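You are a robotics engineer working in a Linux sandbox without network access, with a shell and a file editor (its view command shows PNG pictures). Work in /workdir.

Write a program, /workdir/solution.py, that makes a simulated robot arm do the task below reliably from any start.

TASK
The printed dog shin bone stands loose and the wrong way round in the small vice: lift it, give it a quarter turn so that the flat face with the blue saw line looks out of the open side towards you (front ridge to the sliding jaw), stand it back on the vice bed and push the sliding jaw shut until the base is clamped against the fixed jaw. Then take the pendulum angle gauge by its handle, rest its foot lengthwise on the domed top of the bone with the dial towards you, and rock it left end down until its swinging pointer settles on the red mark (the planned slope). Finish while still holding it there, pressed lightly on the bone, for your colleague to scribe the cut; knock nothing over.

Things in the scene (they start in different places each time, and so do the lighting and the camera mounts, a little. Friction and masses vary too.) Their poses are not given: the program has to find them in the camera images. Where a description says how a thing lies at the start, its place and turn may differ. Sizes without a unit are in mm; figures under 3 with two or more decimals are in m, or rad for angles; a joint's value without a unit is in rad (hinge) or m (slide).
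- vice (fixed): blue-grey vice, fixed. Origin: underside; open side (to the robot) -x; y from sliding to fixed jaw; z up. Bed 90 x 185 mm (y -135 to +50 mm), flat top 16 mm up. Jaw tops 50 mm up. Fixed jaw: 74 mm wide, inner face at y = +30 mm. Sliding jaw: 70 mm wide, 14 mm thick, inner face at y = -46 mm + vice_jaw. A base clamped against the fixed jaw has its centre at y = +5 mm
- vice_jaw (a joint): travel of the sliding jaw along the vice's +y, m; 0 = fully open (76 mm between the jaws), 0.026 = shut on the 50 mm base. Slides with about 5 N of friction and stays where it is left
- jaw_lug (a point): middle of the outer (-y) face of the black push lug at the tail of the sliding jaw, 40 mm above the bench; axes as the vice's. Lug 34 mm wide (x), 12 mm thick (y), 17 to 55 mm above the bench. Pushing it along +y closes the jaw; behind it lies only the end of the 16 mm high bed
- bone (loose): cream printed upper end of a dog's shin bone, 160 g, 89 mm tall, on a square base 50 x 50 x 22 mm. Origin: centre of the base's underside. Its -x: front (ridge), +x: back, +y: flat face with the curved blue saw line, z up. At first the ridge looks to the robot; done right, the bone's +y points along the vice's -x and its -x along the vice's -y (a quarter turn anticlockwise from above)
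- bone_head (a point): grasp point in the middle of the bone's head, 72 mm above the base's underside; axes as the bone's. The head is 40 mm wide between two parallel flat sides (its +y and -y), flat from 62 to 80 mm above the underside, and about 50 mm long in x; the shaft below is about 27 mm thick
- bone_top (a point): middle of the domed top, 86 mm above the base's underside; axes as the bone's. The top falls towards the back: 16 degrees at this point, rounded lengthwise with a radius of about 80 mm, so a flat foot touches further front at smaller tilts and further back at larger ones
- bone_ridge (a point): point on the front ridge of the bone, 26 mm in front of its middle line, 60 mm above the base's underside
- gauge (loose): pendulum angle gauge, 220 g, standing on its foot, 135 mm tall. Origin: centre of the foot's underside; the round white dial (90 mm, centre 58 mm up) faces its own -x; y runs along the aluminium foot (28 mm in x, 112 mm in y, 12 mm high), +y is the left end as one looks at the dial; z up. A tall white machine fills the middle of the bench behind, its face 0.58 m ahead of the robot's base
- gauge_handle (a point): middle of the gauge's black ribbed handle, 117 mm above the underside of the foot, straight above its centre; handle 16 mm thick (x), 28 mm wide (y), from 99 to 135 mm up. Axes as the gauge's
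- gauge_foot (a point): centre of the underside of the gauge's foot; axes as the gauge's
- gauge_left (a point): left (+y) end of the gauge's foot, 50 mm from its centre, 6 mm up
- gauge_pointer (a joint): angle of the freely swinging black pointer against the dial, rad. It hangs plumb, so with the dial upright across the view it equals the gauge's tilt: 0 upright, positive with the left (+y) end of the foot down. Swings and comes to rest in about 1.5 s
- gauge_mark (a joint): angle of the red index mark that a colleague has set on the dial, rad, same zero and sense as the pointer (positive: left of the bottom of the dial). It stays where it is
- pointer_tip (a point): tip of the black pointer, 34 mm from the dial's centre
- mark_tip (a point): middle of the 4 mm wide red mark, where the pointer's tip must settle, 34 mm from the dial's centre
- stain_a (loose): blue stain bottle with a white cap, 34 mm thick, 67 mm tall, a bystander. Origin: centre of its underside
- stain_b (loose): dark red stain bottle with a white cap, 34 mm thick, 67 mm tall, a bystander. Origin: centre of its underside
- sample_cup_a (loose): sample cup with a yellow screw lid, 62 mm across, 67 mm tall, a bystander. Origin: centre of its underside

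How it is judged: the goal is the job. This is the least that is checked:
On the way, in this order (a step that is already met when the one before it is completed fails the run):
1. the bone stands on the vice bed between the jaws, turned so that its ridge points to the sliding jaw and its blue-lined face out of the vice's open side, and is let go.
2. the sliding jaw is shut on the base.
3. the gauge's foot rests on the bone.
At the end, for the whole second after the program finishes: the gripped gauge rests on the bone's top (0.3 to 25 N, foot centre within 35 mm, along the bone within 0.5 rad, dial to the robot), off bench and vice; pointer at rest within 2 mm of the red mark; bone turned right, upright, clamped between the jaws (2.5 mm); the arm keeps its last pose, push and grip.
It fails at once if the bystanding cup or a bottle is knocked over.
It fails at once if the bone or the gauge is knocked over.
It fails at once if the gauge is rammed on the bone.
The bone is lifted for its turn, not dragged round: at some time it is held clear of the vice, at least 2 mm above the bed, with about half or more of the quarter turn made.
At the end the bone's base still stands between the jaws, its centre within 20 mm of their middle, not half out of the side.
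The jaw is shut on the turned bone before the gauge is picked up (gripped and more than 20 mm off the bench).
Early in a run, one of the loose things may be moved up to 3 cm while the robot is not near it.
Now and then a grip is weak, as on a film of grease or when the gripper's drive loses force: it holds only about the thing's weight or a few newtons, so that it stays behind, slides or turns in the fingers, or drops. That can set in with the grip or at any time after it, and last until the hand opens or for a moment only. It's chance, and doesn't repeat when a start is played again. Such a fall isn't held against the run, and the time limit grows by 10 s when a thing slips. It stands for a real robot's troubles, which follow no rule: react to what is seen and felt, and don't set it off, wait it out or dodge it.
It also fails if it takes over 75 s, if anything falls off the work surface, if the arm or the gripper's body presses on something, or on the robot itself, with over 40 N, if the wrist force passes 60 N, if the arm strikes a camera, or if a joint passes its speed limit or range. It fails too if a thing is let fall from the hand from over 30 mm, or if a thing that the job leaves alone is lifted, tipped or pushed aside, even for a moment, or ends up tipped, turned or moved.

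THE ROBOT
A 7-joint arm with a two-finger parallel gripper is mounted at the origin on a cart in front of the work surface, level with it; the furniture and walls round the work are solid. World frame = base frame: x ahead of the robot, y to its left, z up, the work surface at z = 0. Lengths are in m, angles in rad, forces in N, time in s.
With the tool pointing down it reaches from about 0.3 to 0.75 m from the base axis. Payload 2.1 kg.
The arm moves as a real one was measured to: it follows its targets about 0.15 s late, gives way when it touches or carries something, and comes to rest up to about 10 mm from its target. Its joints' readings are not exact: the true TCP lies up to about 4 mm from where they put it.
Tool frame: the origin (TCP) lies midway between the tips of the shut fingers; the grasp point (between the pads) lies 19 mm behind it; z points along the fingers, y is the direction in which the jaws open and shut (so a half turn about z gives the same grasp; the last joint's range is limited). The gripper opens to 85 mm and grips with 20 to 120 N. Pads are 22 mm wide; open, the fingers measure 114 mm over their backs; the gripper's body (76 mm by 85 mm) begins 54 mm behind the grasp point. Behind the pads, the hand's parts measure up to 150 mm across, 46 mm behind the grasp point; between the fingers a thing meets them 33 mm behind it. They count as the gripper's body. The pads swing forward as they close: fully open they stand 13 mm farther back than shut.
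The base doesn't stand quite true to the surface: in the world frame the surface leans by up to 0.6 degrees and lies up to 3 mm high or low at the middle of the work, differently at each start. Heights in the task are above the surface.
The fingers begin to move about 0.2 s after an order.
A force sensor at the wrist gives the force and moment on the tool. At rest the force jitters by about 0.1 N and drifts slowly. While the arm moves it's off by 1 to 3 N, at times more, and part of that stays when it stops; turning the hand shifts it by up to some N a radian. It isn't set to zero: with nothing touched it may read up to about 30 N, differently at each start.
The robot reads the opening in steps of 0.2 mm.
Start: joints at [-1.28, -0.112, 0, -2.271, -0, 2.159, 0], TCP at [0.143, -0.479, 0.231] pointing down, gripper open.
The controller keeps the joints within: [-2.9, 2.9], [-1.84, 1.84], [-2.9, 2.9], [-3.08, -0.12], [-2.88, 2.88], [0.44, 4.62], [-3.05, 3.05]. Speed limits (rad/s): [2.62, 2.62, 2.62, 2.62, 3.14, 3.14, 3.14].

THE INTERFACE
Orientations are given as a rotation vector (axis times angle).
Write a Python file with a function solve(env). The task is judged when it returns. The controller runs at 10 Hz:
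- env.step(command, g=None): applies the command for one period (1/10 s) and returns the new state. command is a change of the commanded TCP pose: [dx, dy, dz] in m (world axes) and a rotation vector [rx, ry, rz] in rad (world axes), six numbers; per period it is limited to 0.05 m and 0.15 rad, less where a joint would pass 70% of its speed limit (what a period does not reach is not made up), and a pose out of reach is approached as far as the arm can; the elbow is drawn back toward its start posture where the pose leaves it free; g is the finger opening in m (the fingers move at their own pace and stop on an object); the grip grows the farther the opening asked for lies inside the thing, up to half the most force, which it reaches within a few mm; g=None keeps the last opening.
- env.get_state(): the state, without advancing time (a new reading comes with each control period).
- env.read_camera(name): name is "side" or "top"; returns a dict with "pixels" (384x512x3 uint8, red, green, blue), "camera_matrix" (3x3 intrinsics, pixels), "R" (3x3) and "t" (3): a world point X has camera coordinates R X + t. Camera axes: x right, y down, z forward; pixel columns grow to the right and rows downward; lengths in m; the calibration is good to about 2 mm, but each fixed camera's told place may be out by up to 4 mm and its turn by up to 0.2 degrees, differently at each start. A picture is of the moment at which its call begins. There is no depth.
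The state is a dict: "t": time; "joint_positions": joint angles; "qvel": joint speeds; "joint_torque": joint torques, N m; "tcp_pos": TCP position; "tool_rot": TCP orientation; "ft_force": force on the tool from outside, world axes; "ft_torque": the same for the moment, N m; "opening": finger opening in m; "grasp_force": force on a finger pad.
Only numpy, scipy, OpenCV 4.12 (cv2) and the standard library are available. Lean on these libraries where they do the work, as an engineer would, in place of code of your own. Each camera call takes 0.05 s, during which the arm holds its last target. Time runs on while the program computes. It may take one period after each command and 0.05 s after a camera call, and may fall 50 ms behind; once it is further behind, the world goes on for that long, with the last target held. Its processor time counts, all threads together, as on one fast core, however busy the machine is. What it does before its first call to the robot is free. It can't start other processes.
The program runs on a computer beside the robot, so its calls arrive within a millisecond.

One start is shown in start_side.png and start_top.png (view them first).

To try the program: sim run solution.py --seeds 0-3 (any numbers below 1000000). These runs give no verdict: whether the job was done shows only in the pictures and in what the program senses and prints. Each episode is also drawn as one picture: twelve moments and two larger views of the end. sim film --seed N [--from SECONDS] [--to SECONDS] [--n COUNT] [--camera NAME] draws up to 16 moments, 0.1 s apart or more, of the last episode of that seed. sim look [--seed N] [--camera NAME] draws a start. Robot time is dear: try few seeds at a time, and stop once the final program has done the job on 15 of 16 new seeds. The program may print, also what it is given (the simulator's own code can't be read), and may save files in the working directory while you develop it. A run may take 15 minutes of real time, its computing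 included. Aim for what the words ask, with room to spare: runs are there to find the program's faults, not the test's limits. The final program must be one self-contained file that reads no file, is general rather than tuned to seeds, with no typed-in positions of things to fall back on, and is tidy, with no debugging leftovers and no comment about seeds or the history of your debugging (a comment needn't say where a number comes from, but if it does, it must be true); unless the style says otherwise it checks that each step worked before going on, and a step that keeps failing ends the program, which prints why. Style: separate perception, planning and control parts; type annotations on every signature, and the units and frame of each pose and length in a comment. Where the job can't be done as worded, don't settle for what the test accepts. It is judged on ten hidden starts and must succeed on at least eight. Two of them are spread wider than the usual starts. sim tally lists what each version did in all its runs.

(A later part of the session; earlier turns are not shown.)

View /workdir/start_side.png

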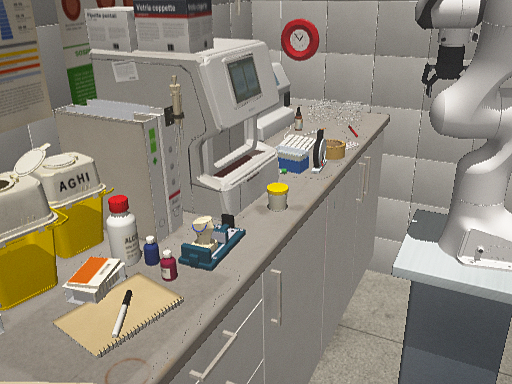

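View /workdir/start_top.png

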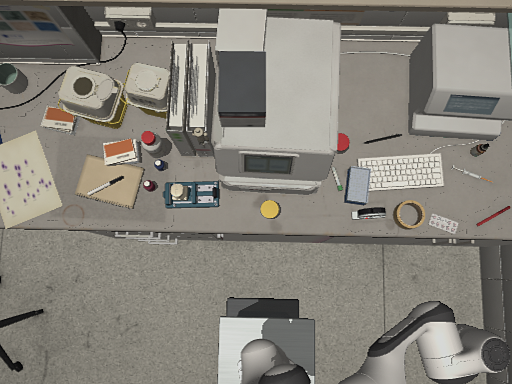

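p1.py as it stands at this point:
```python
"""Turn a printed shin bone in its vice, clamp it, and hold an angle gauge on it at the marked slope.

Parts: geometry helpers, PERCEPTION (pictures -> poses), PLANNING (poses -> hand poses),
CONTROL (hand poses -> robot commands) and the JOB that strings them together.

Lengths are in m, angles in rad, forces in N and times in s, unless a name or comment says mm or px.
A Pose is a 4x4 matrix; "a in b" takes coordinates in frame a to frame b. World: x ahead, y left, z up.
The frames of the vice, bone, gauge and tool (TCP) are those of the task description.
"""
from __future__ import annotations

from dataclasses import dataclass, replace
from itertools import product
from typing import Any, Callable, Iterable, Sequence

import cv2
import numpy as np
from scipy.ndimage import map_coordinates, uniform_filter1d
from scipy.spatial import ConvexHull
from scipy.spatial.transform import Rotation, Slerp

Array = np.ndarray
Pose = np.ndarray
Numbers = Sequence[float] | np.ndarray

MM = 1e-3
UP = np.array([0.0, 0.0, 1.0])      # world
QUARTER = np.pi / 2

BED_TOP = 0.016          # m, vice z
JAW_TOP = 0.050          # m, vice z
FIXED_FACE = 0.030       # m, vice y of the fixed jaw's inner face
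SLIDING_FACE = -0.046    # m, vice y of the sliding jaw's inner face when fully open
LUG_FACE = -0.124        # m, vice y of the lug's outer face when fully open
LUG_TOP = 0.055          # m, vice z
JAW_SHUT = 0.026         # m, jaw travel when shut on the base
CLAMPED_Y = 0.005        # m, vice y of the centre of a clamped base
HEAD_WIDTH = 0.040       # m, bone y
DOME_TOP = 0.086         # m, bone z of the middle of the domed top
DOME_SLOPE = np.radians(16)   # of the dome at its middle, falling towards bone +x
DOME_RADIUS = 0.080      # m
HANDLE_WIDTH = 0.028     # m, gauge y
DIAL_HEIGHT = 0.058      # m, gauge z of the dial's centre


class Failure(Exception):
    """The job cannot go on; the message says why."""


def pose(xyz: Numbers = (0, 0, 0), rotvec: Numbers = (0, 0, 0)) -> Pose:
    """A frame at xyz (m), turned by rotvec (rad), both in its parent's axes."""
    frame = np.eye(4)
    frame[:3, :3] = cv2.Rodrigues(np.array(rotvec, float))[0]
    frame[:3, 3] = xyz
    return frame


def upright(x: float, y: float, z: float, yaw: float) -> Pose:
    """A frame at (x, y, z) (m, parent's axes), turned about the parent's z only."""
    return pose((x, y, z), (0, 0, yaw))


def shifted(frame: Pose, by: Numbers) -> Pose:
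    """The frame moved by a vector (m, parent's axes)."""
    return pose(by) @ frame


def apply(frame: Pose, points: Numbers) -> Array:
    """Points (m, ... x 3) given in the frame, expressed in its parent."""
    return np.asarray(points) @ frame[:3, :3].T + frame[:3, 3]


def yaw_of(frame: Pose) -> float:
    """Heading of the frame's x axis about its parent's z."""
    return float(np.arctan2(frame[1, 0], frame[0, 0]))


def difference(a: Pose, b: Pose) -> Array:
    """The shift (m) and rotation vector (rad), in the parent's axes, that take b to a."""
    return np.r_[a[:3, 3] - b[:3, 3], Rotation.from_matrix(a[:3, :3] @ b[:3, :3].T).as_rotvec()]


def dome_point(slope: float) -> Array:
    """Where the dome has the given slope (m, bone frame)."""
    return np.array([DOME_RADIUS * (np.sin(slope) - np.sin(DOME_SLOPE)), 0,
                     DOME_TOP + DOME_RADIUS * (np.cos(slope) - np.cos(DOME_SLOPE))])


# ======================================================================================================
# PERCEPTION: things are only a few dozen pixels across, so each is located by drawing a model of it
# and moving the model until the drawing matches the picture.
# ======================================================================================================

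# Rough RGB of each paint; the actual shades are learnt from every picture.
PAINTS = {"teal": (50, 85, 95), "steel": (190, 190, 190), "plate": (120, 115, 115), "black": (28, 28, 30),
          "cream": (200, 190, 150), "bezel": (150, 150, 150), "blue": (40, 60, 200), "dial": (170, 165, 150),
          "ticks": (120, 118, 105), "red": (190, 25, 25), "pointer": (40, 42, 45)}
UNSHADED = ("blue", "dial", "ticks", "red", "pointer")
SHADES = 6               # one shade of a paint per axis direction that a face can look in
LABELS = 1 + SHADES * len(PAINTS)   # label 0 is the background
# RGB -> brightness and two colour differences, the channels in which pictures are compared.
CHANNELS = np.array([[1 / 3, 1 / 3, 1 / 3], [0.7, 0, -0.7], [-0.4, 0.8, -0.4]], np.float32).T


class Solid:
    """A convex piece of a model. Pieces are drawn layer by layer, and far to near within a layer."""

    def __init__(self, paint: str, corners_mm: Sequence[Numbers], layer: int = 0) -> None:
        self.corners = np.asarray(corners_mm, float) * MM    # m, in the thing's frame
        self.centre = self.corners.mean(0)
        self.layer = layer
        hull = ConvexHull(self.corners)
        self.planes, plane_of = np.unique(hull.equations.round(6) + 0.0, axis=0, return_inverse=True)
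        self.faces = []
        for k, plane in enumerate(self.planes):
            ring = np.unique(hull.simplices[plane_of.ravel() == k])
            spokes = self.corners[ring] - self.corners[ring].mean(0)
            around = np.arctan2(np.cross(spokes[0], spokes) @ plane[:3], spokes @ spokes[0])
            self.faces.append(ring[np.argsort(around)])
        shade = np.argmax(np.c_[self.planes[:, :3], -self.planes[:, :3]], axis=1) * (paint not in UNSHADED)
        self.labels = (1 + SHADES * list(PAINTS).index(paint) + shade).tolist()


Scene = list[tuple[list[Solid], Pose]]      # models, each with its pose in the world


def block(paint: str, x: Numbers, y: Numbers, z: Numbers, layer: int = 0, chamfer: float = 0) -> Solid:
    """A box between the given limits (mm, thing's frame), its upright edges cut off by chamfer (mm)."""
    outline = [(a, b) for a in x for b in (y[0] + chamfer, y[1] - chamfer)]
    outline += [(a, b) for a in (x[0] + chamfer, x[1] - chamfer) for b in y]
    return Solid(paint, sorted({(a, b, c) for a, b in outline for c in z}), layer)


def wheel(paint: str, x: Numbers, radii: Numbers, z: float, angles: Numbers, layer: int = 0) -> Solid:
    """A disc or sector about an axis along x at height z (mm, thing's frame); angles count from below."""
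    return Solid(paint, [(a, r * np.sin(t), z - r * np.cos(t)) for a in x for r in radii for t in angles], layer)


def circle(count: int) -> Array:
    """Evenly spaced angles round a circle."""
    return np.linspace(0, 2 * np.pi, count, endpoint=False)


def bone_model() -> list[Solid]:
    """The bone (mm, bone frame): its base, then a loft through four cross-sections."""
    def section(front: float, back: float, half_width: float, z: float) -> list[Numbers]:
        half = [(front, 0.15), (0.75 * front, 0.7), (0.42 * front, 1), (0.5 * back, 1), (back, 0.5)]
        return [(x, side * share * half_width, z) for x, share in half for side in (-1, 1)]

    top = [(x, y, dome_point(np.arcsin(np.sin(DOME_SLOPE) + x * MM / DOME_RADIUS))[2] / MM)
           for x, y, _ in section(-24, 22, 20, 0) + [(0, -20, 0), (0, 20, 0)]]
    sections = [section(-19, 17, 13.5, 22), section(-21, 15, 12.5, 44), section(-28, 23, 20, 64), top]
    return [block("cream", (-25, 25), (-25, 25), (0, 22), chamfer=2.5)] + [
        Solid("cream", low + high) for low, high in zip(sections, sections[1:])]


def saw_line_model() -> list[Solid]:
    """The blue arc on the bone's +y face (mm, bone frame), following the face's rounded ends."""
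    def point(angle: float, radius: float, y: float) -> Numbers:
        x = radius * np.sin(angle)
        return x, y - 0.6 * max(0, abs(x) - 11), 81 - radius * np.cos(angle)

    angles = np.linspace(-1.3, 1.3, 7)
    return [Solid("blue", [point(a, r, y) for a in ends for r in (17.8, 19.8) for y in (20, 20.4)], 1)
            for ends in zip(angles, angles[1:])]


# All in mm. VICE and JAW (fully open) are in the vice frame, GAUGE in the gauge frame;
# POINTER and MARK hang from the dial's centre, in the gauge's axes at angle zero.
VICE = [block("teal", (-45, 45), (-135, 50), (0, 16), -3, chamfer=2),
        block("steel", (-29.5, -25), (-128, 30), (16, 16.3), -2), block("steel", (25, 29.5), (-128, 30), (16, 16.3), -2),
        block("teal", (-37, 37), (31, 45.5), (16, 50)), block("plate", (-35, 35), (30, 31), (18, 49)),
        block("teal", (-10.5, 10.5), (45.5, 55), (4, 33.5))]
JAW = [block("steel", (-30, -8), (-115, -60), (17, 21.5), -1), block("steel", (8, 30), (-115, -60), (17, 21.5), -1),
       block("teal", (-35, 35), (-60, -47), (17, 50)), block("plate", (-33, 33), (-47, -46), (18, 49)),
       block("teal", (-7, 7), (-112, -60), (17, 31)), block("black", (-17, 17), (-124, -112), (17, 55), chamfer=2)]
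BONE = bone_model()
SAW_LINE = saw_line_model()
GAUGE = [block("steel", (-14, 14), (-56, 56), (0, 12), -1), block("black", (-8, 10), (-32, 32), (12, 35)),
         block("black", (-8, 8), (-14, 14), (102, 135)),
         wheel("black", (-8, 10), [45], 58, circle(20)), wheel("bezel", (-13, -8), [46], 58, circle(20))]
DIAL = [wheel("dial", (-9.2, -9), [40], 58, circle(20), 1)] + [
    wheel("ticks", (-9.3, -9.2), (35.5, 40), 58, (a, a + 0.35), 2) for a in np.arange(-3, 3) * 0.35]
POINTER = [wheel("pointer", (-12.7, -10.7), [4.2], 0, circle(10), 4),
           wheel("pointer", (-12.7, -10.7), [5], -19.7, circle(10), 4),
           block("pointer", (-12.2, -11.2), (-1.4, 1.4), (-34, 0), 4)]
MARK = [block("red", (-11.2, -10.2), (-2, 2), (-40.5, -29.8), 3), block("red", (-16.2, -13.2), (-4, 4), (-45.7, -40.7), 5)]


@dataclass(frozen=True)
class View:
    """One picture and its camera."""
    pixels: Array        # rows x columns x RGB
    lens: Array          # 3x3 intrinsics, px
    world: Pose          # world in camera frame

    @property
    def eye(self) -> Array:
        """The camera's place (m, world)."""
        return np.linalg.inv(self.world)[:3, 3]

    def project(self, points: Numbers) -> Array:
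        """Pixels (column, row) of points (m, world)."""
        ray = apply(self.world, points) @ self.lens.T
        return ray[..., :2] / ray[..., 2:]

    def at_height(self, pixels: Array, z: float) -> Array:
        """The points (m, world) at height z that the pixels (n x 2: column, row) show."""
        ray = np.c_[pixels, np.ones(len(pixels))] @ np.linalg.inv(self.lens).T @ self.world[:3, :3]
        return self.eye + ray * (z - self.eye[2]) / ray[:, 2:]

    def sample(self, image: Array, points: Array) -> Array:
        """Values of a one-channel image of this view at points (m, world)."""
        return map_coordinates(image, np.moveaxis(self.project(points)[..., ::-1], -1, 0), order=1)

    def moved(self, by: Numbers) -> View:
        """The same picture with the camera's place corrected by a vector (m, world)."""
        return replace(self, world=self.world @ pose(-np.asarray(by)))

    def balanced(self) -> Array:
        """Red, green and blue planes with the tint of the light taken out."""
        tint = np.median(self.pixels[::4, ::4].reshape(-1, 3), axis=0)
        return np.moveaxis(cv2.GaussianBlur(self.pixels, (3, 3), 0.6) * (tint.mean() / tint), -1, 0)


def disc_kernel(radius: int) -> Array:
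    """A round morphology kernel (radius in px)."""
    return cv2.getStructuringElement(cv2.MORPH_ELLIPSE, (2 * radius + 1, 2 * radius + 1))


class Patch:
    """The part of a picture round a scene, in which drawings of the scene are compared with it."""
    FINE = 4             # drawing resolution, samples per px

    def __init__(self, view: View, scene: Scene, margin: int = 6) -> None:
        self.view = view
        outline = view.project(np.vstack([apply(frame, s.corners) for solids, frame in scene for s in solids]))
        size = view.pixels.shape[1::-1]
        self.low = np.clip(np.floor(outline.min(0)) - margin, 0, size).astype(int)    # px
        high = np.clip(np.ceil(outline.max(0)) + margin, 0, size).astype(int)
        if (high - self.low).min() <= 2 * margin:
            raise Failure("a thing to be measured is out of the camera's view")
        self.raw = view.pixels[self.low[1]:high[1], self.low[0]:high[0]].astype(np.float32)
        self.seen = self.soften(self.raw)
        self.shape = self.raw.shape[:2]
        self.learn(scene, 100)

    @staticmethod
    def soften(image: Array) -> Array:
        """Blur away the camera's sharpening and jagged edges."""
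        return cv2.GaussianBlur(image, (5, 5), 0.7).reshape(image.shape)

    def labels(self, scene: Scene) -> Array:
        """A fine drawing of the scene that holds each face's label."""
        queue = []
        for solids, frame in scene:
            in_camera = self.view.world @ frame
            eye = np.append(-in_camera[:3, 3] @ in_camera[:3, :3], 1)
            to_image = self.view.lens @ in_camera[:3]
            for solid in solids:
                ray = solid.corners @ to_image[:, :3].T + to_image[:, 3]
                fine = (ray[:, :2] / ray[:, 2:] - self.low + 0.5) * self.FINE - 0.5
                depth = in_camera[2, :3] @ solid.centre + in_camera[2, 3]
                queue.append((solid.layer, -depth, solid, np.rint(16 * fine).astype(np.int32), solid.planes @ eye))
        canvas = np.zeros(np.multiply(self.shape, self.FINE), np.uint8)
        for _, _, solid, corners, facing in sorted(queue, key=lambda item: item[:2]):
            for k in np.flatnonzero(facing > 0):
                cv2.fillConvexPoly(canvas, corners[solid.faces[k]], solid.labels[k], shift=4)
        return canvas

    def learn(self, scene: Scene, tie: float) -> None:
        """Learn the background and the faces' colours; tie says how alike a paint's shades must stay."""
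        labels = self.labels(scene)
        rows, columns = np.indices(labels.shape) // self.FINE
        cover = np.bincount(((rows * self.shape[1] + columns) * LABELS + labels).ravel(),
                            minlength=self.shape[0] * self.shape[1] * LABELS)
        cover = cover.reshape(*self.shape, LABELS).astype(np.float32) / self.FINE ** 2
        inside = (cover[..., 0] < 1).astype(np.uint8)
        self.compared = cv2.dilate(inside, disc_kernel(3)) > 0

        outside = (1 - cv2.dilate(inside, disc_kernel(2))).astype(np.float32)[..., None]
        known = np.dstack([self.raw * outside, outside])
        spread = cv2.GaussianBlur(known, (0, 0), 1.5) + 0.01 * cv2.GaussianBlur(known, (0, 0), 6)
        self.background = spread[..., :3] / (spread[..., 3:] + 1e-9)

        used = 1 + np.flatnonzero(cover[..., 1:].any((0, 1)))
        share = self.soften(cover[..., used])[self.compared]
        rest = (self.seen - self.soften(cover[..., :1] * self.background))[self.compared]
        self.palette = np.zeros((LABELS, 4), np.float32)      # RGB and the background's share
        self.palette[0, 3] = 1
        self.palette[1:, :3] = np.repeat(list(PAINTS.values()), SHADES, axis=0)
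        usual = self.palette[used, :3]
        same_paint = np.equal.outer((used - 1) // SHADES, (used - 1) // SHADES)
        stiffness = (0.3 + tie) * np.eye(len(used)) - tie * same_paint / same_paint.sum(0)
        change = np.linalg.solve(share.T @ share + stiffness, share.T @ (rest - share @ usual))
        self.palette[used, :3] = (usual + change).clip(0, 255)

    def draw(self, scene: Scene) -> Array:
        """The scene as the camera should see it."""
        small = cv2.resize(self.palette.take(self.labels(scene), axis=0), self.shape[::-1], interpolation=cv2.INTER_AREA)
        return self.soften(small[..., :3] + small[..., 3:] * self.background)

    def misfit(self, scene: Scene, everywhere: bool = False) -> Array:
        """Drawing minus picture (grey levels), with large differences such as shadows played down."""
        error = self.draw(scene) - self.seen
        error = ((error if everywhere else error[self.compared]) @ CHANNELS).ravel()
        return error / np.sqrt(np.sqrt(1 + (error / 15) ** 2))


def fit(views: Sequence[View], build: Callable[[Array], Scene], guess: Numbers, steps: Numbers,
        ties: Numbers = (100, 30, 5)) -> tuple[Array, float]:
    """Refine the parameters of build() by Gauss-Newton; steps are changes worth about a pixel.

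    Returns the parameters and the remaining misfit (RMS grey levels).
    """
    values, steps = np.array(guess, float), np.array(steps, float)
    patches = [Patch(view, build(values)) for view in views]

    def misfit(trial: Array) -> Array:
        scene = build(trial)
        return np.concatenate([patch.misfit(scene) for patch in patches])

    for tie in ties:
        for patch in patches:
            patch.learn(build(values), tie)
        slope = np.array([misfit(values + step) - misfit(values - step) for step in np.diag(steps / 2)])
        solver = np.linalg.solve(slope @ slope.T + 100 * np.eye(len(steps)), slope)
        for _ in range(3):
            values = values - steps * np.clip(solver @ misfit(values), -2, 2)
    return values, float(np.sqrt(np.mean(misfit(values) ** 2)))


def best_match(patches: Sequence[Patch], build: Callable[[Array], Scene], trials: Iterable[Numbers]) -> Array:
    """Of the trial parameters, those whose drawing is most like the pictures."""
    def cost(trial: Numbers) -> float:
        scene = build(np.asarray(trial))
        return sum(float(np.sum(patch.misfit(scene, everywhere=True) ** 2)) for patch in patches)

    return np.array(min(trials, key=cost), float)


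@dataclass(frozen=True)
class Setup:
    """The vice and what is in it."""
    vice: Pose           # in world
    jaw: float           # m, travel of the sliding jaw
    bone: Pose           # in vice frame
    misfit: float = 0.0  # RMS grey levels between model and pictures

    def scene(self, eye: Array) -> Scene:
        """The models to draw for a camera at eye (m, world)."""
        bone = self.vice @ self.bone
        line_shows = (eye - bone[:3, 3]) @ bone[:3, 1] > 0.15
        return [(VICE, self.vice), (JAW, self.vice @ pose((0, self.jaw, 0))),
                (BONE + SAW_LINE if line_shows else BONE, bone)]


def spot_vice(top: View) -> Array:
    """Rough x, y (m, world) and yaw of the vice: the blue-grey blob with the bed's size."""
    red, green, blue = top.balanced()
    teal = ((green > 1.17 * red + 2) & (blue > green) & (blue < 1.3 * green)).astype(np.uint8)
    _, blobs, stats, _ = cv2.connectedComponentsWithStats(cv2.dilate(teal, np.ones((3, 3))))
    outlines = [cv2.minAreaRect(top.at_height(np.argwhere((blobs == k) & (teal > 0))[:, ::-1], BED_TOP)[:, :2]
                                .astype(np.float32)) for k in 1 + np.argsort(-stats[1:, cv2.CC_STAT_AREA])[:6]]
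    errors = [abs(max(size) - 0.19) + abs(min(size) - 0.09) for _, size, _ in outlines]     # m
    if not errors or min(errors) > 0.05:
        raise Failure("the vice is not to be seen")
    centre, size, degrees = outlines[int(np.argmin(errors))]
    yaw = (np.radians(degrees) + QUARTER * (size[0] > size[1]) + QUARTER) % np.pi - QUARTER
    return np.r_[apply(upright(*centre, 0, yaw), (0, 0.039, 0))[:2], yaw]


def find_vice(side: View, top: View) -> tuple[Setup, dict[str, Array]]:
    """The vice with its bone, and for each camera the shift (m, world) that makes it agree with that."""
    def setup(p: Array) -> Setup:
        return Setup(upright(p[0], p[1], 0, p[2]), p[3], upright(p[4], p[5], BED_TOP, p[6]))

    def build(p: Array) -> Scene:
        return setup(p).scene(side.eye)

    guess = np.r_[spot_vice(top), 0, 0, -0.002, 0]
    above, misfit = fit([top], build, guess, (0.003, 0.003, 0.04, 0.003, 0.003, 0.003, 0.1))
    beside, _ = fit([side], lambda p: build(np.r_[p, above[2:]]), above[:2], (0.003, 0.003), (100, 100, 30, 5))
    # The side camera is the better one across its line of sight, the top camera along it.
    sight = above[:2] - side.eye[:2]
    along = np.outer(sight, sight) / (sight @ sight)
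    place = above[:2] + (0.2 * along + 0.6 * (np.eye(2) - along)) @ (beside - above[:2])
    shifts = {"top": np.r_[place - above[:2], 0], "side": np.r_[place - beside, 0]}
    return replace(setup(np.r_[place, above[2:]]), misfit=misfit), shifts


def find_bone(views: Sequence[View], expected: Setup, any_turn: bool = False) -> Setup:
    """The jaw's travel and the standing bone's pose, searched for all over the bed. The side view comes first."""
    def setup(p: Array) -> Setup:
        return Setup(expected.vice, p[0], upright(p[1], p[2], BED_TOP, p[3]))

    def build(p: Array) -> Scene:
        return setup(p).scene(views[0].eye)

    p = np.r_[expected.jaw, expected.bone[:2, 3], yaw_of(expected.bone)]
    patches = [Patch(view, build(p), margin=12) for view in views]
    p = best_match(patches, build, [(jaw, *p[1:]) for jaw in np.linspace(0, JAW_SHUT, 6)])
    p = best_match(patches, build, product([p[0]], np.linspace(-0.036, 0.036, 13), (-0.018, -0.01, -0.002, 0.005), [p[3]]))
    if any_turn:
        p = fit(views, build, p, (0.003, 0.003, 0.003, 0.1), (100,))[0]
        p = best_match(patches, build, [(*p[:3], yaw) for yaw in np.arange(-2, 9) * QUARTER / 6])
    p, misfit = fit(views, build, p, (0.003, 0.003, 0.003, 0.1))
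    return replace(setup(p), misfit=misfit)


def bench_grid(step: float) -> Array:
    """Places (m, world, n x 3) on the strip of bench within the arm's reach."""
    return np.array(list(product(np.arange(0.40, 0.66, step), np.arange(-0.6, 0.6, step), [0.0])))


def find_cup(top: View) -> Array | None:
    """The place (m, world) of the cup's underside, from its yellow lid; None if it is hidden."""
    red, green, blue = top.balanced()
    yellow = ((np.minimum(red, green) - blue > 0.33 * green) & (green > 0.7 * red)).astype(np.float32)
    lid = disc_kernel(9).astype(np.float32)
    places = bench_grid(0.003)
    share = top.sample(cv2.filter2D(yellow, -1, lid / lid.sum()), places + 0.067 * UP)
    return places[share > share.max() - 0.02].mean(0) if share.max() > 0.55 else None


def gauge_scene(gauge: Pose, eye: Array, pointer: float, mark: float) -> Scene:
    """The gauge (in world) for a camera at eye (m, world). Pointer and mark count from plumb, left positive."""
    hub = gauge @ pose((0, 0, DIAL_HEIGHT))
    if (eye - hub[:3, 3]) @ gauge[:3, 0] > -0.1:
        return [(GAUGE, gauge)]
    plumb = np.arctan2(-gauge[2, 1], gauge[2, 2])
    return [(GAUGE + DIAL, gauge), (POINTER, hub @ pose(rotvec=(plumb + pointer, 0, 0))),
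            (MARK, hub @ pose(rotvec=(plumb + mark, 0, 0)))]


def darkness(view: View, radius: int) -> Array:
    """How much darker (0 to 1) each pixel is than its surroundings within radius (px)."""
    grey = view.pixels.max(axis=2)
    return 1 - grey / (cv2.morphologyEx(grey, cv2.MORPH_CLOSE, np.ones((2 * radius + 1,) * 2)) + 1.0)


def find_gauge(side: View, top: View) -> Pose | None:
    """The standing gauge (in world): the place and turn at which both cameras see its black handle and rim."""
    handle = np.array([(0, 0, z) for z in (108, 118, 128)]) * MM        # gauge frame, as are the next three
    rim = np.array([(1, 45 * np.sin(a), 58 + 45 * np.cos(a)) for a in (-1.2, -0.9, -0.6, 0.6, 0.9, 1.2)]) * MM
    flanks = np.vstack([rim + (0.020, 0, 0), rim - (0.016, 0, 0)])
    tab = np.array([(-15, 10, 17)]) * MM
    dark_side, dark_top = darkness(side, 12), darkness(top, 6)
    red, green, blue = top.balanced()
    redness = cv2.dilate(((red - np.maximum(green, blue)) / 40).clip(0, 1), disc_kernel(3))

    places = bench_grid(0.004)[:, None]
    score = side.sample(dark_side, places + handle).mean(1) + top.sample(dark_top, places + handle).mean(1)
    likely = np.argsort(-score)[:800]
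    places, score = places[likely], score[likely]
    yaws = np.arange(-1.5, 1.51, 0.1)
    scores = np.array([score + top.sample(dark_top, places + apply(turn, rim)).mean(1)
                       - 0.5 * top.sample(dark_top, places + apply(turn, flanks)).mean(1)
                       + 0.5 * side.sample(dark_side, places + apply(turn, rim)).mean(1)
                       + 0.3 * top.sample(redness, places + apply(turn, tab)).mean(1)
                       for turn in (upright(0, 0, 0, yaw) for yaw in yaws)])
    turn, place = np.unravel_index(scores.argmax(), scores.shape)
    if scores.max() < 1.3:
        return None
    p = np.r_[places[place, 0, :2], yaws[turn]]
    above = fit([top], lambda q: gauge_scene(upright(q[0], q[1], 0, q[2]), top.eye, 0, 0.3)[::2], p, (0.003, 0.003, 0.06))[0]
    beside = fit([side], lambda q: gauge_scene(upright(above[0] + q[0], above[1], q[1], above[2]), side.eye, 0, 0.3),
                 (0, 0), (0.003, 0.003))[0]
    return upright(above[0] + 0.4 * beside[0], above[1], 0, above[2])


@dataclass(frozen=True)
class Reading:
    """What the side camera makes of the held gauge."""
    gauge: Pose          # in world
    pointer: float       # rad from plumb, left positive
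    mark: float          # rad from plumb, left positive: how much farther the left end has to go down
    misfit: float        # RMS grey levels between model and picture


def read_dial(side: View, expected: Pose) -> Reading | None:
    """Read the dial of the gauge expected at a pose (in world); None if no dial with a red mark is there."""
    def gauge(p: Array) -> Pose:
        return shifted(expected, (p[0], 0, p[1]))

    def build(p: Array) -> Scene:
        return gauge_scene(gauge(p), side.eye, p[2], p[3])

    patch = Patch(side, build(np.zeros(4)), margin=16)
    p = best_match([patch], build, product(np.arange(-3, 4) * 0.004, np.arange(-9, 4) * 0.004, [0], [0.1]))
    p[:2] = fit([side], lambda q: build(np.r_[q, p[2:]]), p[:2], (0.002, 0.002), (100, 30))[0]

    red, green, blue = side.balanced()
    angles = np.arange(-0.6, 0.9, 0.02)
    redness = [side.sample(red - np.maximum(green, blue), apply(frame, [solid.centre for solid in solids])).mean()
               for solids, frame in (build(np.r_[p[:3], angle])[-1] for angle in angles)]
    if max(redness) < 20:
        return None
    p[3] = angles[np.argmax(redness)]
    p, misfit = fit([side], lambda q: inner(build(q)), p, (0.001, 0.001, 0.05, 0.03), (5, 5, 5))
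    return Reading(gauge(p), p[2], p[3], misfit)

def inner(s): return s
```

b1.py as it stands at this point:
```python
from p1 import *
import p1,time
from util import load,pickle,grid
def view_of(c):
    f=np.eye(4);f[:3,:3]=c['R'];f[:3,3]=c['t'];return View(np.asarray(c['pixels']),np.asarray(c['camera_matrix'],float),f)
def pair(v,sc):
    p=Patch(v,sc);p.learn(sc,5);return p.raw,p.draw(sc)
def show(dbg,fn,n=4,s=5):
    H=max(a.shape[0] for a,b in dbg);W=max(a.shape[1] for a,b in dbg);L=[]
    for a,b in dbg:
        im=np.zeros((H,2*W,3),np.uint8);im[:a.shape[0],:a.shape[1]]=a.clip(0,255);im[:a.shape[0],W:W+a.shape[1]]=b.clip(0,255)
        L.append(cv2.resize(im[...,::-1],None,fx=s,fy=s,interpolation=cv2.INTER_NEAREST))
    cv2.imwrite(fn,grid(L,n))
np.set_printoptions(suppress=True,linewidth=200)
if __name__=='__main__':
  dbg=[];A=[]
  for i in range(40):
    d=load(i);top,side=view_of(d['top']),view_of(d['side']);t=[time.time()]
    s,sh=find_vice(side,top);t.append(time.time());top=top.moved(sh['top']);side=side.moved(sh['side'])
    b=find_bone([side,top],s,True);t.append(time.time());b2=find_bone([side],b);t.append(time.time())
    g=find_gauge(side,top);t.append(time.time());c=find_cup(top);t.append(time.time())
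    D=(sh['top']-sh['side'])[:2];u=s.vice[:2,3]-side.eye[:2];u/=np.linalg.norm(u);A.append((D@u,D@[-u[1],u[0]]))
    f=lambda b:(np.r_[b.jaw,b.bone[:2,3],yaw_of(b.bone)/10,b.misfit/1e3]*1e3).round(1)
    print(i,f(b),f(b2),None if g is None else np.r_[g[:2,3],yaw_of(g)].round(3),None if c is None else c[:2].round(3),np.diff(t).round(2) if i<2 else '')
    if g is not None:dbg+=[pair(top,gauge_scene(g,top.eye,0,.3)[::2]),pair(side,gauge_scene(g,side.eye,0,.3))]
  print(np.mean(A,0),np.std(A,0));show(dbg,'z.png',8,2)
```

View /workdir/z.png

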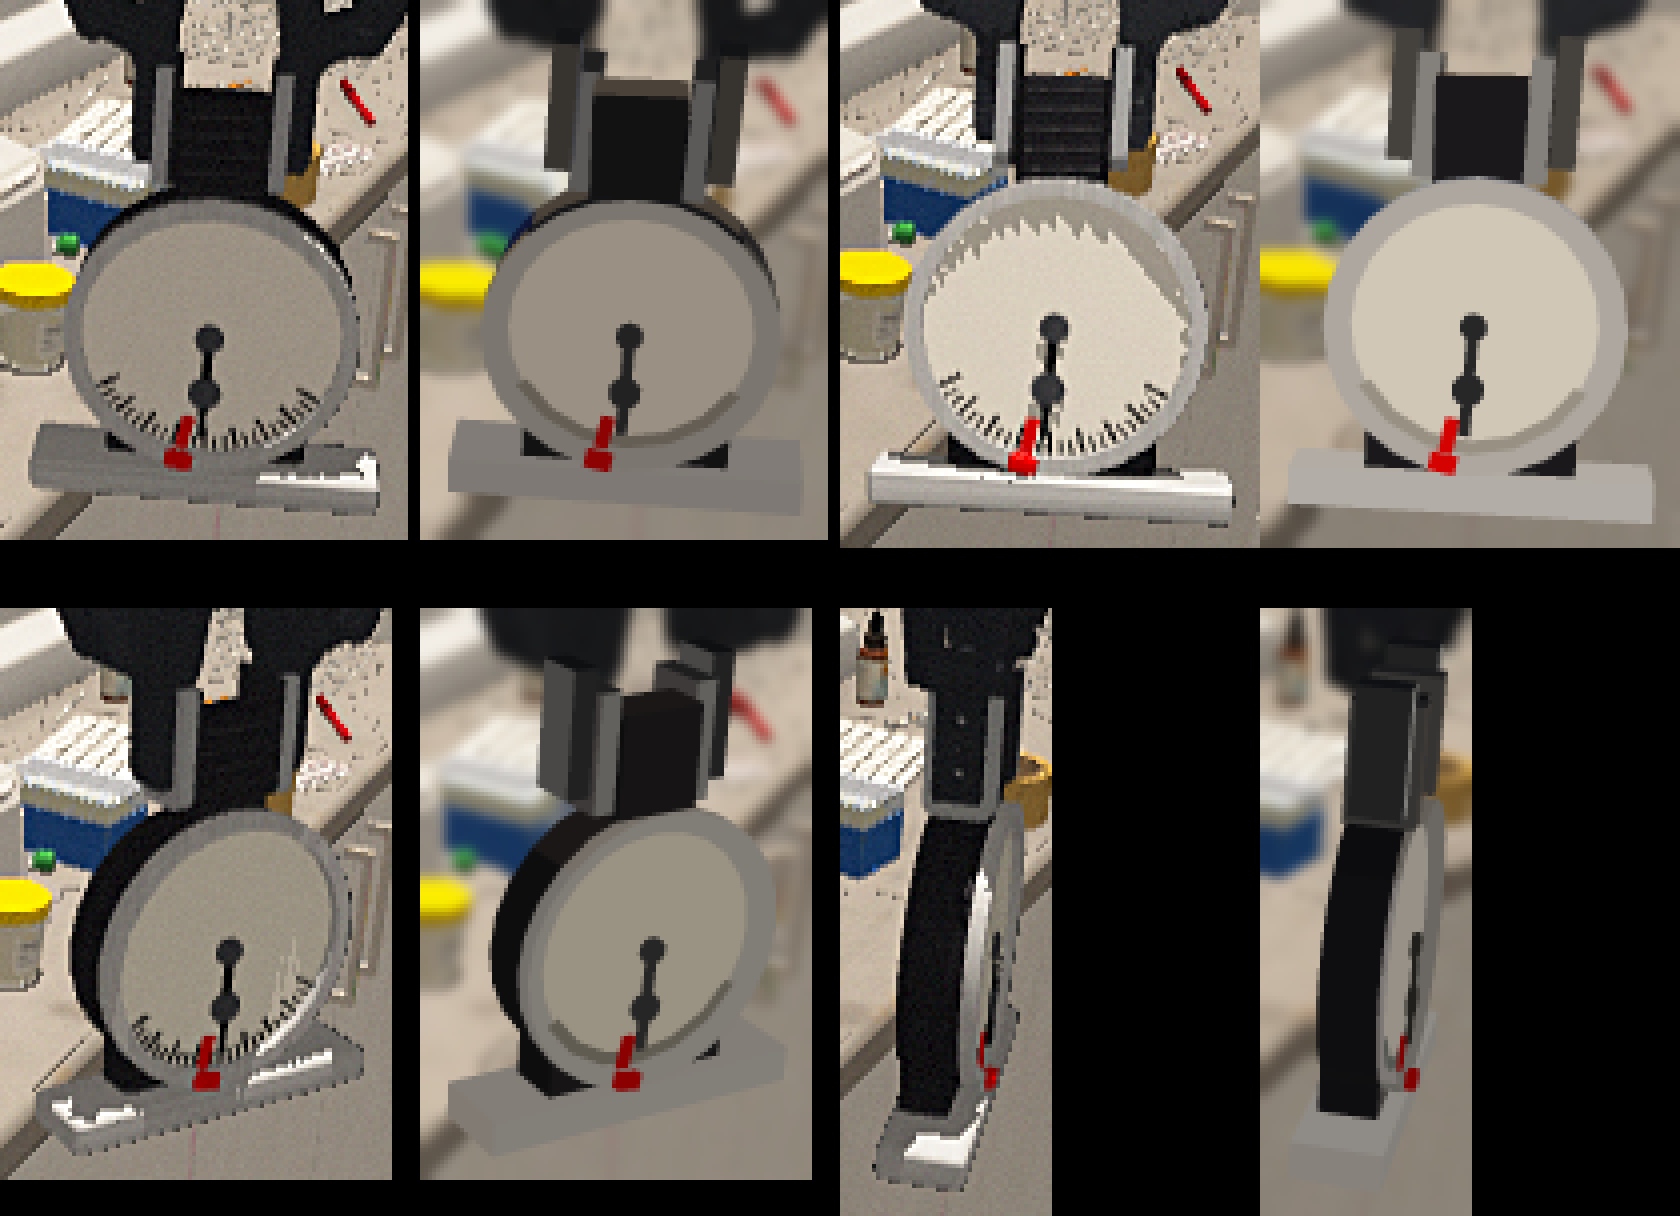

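```bash
cd /workdir; python3 - <<'E'
s=open('p1.py').read()
a=s.index('def spot_vice');b=s.index('def find_vice')
s=s[:a]+'''def bench_grid(step: float) -> Array:
    """Places (m, world, n x 3), step (m) apart, on the strip of bench within the arm's reach."""
    return np.mgrid[0.40:0.66:step, -0.6:0.6:step, 0:1].reshape(3, -1).T


def spot_vice(top: View) -> Array:
    """Rough x, y (m, world) and yaw of the vice: where a blue-grey frame of the bed's size lies on the bench."""
    red, green, blue = top.balanced()
    tint = (np.minimum(green, blue) - red - (blue - 1.15 * green).clip(0)) / (green + 20)
    teal = ((tint - np.median(top.sample(tint, bench_grid(0.02)))) / 0.15).clip(0, 1)
    rim = np.array([(x, y, 16) for x in (-39, 39) for y in range(-125, 50, 20)]        # vice frame
                   + [(x, y, z) for x in (-20, 0, 20) for y, z in ((-130, 16), (-53, 50), (39, 50))]) * MM
    around = np.array([(x, y, 0) for x in (-53, 53) for y in range(-125, 50, 20)]      # vice frame
                      + [(x, y, 0) for x in (-30, 0, 30) for y in (-143, 66)]) * MM
    places = bench_grid(0.004)
    places = places[np.argsort(-top.sample(cv2.blur(teal, (25, 25)), places + (0, -0.04, BED_TOP)))[:900], None]
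    yaws = np.arange(-0.7, 0.71, 0.05)
    scores = np.array([top.sample(teal, places + apply(turn, rim)).mean(1)
                       - top.sample(teal, places + apply(turn, around)).mean(1)
                       for turn in (upright(0, 0, 0, yaw) for yaw in yaws)])
    if scores.max() < 0.35:
        raise Failure("the vice is not to be seen")
    turn, place = np.unravel_index(scores.argmax(), scores.shape)
    return np.r_[places[place, 0, :2], yaws[turn]]


'''+s[b:]
a=s.rindex('def bench_grid');b=s.index('def find_cup')
s=s[:a]+s[b:]
s=s.replace("""        tint = np.median(self.pixels[::4, ::4].reshape(-1, 3), axis=0)
""","""        tint = np.median([self.sample(self.pixels[..., k], bench_grid(0.02)) for k in range(3)], axis=1)
""").replace("with the tint of the light taken out","scaled so that the bench is neutral grey")
open('p1.py','w').write(s)
E
sed -i 's/print(i,f(b)/print(i,((spot_vice(top)-np.r_[s.vice[:2,3],yaw_of(s.vice)])*1e3).round(),f(b)/' b1.py; OMP_NUM_THREADS=1 python3 b1.py
```

```text
0 [  5.   3. -33.] [ 7.   2.1  2.6 14.4  7.9] [10.3  1.4  2.8  9.9  8.6] [ 0.481 -0.207  0.306] [ 0.517 -0.009] [0.26 0.34 0.16 0.15 0.02]
1 [  3.   2. -65.] [ 6.2  3.7 -2.6  5.9  7.1] [ 6.1  3.6 -2.3  9.4  7.5] [ 0.483 -0.291 -0.305] [ 0.488 -0.121] [0.28 0.33 0.14 0.16 0.02]
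2 [ 0.  6. -9.] [ 5.5 -0.6  3.   4.2  9.1] [ 7.1 -1.9  4.6  3.5  9.4] [ 0.501 -0.292 -0.038] [ 0.5   -0.171] 
3 [ 0. -1.  9.] [ 0.1 -0.6 -2.4  9.2  7.5] [ 0.1 -0.7 -1.9 10.7  8.1] [ 0.474 -0.271  0.293] [ 0.532 -0.046] 
4 [ -1.  -0. -40.] [ 0.1  3.7 -0.7  6.2  7.6] [ 0.9  3.1 -0.1  9.6  7.6] [ 0.492 -0.198 -0.166] [0.502 0.018] 
5 [ 1.  5. 27.] [ 6.7 -1.6 -0.2  4.6  8.3] [ 7.  -1.8 -0.1  5.1  9.5] [ 0.506  0.002 -0.54 ] [ 0.501 -0.204] 
6 [  1.  -0. -11.] [-0.   4.5 -1.9 13.   6.7] [-0.1  4.4 -2.1 10.9  7.4] [ 0.5   -0.219 -0.112] [ 0.485 -0.008] 
7 [ 0.  4. -9.] [ 3.6 -3.6  0.1  2.3  7.9] [ 3.9 -3.3 -0.   1.4  9. ] [ 0.526 -0.08   0.561] [ 0.48  -0.172] 
8 [ 3.  5. -2.] [ 4.8 -1.5 -2.1 -2.5  7.6] [ 5.4 -1.3 -3.  -2.2  7.8] [ 0.491  0.012 -0.106] [ 0.514 -0.168] 
9 [ 1. -1.  5.] [ 2.  -6.2 -1.7  1.7  9. ] [ 4.3 -7.5  0.  -1.1  9.9] [ 0.549 -0.094  0.622] [ 0.493 -0.208] 
10 [  1.   0. -20.] [ 3.2 -4.8  0.6  1.1  5.4] [ 3.3 -5.4  1.5  3.4  5.7] [ 0.512 -0.264 -0.035] [ 0.514 -0.147] 
11 [  1.   1. -42.] [1.7 9.9 0.4 4.3 8.8] [ 6.2 12.6 -0.5 15.   9.2] [ 0.482 -0.225 -0.002] [ 0.558 -0.168] 
12 [  2.  -1. -28.] [ 1.3 -4.9  0.4 11.1  8.6] [ 1.3 -5.2  0.4 12.1  9.7] [ 0.485 -0.251 -0.58 ] [ 0.499 -0.012] 
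13 [  2.   2. -28.] [ 4.3 -3.9  0.1  9.9  7.6] [ 4.1 -3.9  0.3 11.6  8.6] [ 0.511 -0.32   0.099] [ 0.527 -0.143] 
14 [ 0. -2. -3.] [ 1.3 -4.  -2.5  6.6  7. ] [ 1.4 -4.1 -2.5  9.2  7.7] [ 0.524 -0.119 -0.434] [ 0.488 -0.271] 
15 [  0.   2. -45.] [ 5.7 -5.   0.6  2.4  7.8] [ 5.9 -5.5  1.   3.8  8.4] [ 0.507 -0.333  0.331] [ 0.539 -0.107] 
16 [-2.  6. 23.] [ 4.3 -5.5  0.9 -2.3  8.6] [ 4.2 -5.4  0.7 -2.3  9.7] [ 0.471 -0.302 -0.132] [ 0.509 -0.085] 
17 [ 2.  3. -1.] [ 4.7  3.  -1.5  5.8  7.3] [ 4.7  3.7 -2.4 10.8  8. ] [ 0.513 -0.319 -0.278] [ 0.48  -0.138] 
18 [-0. -2.  4.] [ 1.4  2.5 -0.2  1.6  7.7] [ 1.5  3.1 -0.6  6.3  8.6] [ 0.484 -0.297  0.01 ] [ 0.481 -0.163] 
19 [  2.   1. -41.] [ 7.5  2.9  1.7 -1.6  6.7] [9.  3.3 1.8 3.3 7.5] [ 0.536 -0.143 -0.093] [ 0.526 -0.018] 
20 [  2.   4. -38.] [ 8.5  0.2 -2.1  3.9  7.8] [ 7.   0.2 -2.   6.6  8.4] [ 0.477 -0.25  -0.333] [ 0.549 -0.155] 
21 [  1.  -0. -21.] [ 3.2 -2.4 -2.7  5.5  7.7] [ 1.2 -2.6 -2.9  7.2  8.7] [ 0.483 -0.058  0.303] [ 0.516 -0.205] 
22 [-0.  4. 22.] [ 7.6  1.2 -0.8  1.6  7.6] [9.6 0.2 0.3 0.1 8. ] [ 0.508 -0.275  0.395] [ 0.546 -0.034] 
23 [  2.   7. -15.] [ 4.1 -3.7 -1.8  8.2  7.2] [ 4.1 -3.8 -1.9  8.4  7.9] [0.525 0.03  0.614] [ 0.506 -0.175] 
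24 [  4.   5. -23.] [ 2.7  0.4  0.5 11.4  8.4] [ 2.6  0.9 -0.  13.7  9.2] [ 0.477 -0.018  0.205] [ 0.52  -0.187] 
25 [  1.  -0. -31.] [-2.1 -3.8  3.6 -2.1  7.2] [-1.6 -4.   3.6 -3.   7.9] [ 0.468 -0.216 -0.24 ] [0.516 0.026] 
26 [1. 0. 4.] [ 1.4 -0.9  2.7  4.5  8.2] [ 1.7 -1.3  3.2  4.5  9.1] [ 0.54  -0.078 -0.186] [ 0.544 -0.186] 
27 [-0. -1. 29.] [ 0.2 -1.7 -3.6 13.1  7.4] [-0.  -1.9 -3.1  9.   8. ] [ 0.483 -0.125 -0.227] [ 0.556 -0.171] 
28 [-1. -2.  8.] [-0.  -3.2  1.   3.3  8.7] [-0.2 -3.2  1.   2.3  9.6] [ 0.478 -0.284  0.261] [ 0.488 -0.002] 
29 [1. 2. 0.] [ 5.2  3.9 -1.1  0.5  7.1] [5.4 3.1 0.3 3.4 7.8] [ 0.481 -0.209 -0.228] [ 0.534 -0.049] 
30 [ 1.  4. -2.] [ 8.5  4.  -2.   2.2  7.1] [ 7.2  3.7 -0.2  7.3  7.6] [ 0.474 -0.333  0.179] [ 0.51  -0.169] 
31 [ 2.  4. -9.] [ 5.  -6.5 -4.6  9.7  8.7] [ 4.5 -6.2 -5.7  9.1  9.4] [ 0.473 -0.321  0.332] [ 0.524 -0.19 ] 
32 [-1.  6. 23.] [ 5.2 -1.1  2.6  2.3  8.2] [ 5.6 -1.4  2.6  1.7  9.3] [ 0.471 -0.271  0.223] [ 0.521 -0.158] 
33 [  2.  -2. -17.] [ 5.   2.2  1.3 12.3  6.8] [4.9 1.1 2.1 8.6 7. ] [ 0.491 -0.183 -0.06 ] [ 0.529 -0.049] 
34 [ -1.   1. -21.] [3.8 2.9 1.6 4.2 6.7] [ 4.1  2.1  3.1 10.3  7.1] [ 0.457 -0.277  0.034] [ 0.539 -0.124] 
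35 [-2. -1. 18.] [-0.2  0.9  1.7  0.1  8.2] [ 0.1  0.1  2.4 -1.6  9.1] [ 0.521 -0.068  0.204] [ 0.483 -0.328] 
36 [ 0.  4. 17.] [8.1 2.4 1.6 0.7 7.1] [7.5 2.1 1.3 2.7 7.6] [ 0.462 -0.292  0.05 ] [ 0.51  -0.096] 
37 [-1.  1. 22.] [-0.6 -1.7  4.5  2.1  7.5] [-0.1 -1.6  4.1  4.3  7.9] [ 0.468 -0.328 -0.027] [ 0.498 -0.118] 
38 [  2.   8. -14.] [ 8.7 -1.9  4.1 17.1  9. ] [ 9.3 -2.   1.5  8.6 10.2] [ 0.485 -0.332  0.039] [0.504 0.042] 
39 [  3.   4. -29.] [ 1.3 -1.9  1.2  6.5  7.2] [ 1.7 -1.6  0.6  7.3  7.5] [ 0.505 -0.035 -0.026] [ 0.498 -0.342] 
[-0.0008784   0.00066614] [0.00546396 0.00362822]
```

View /workdir/z.png

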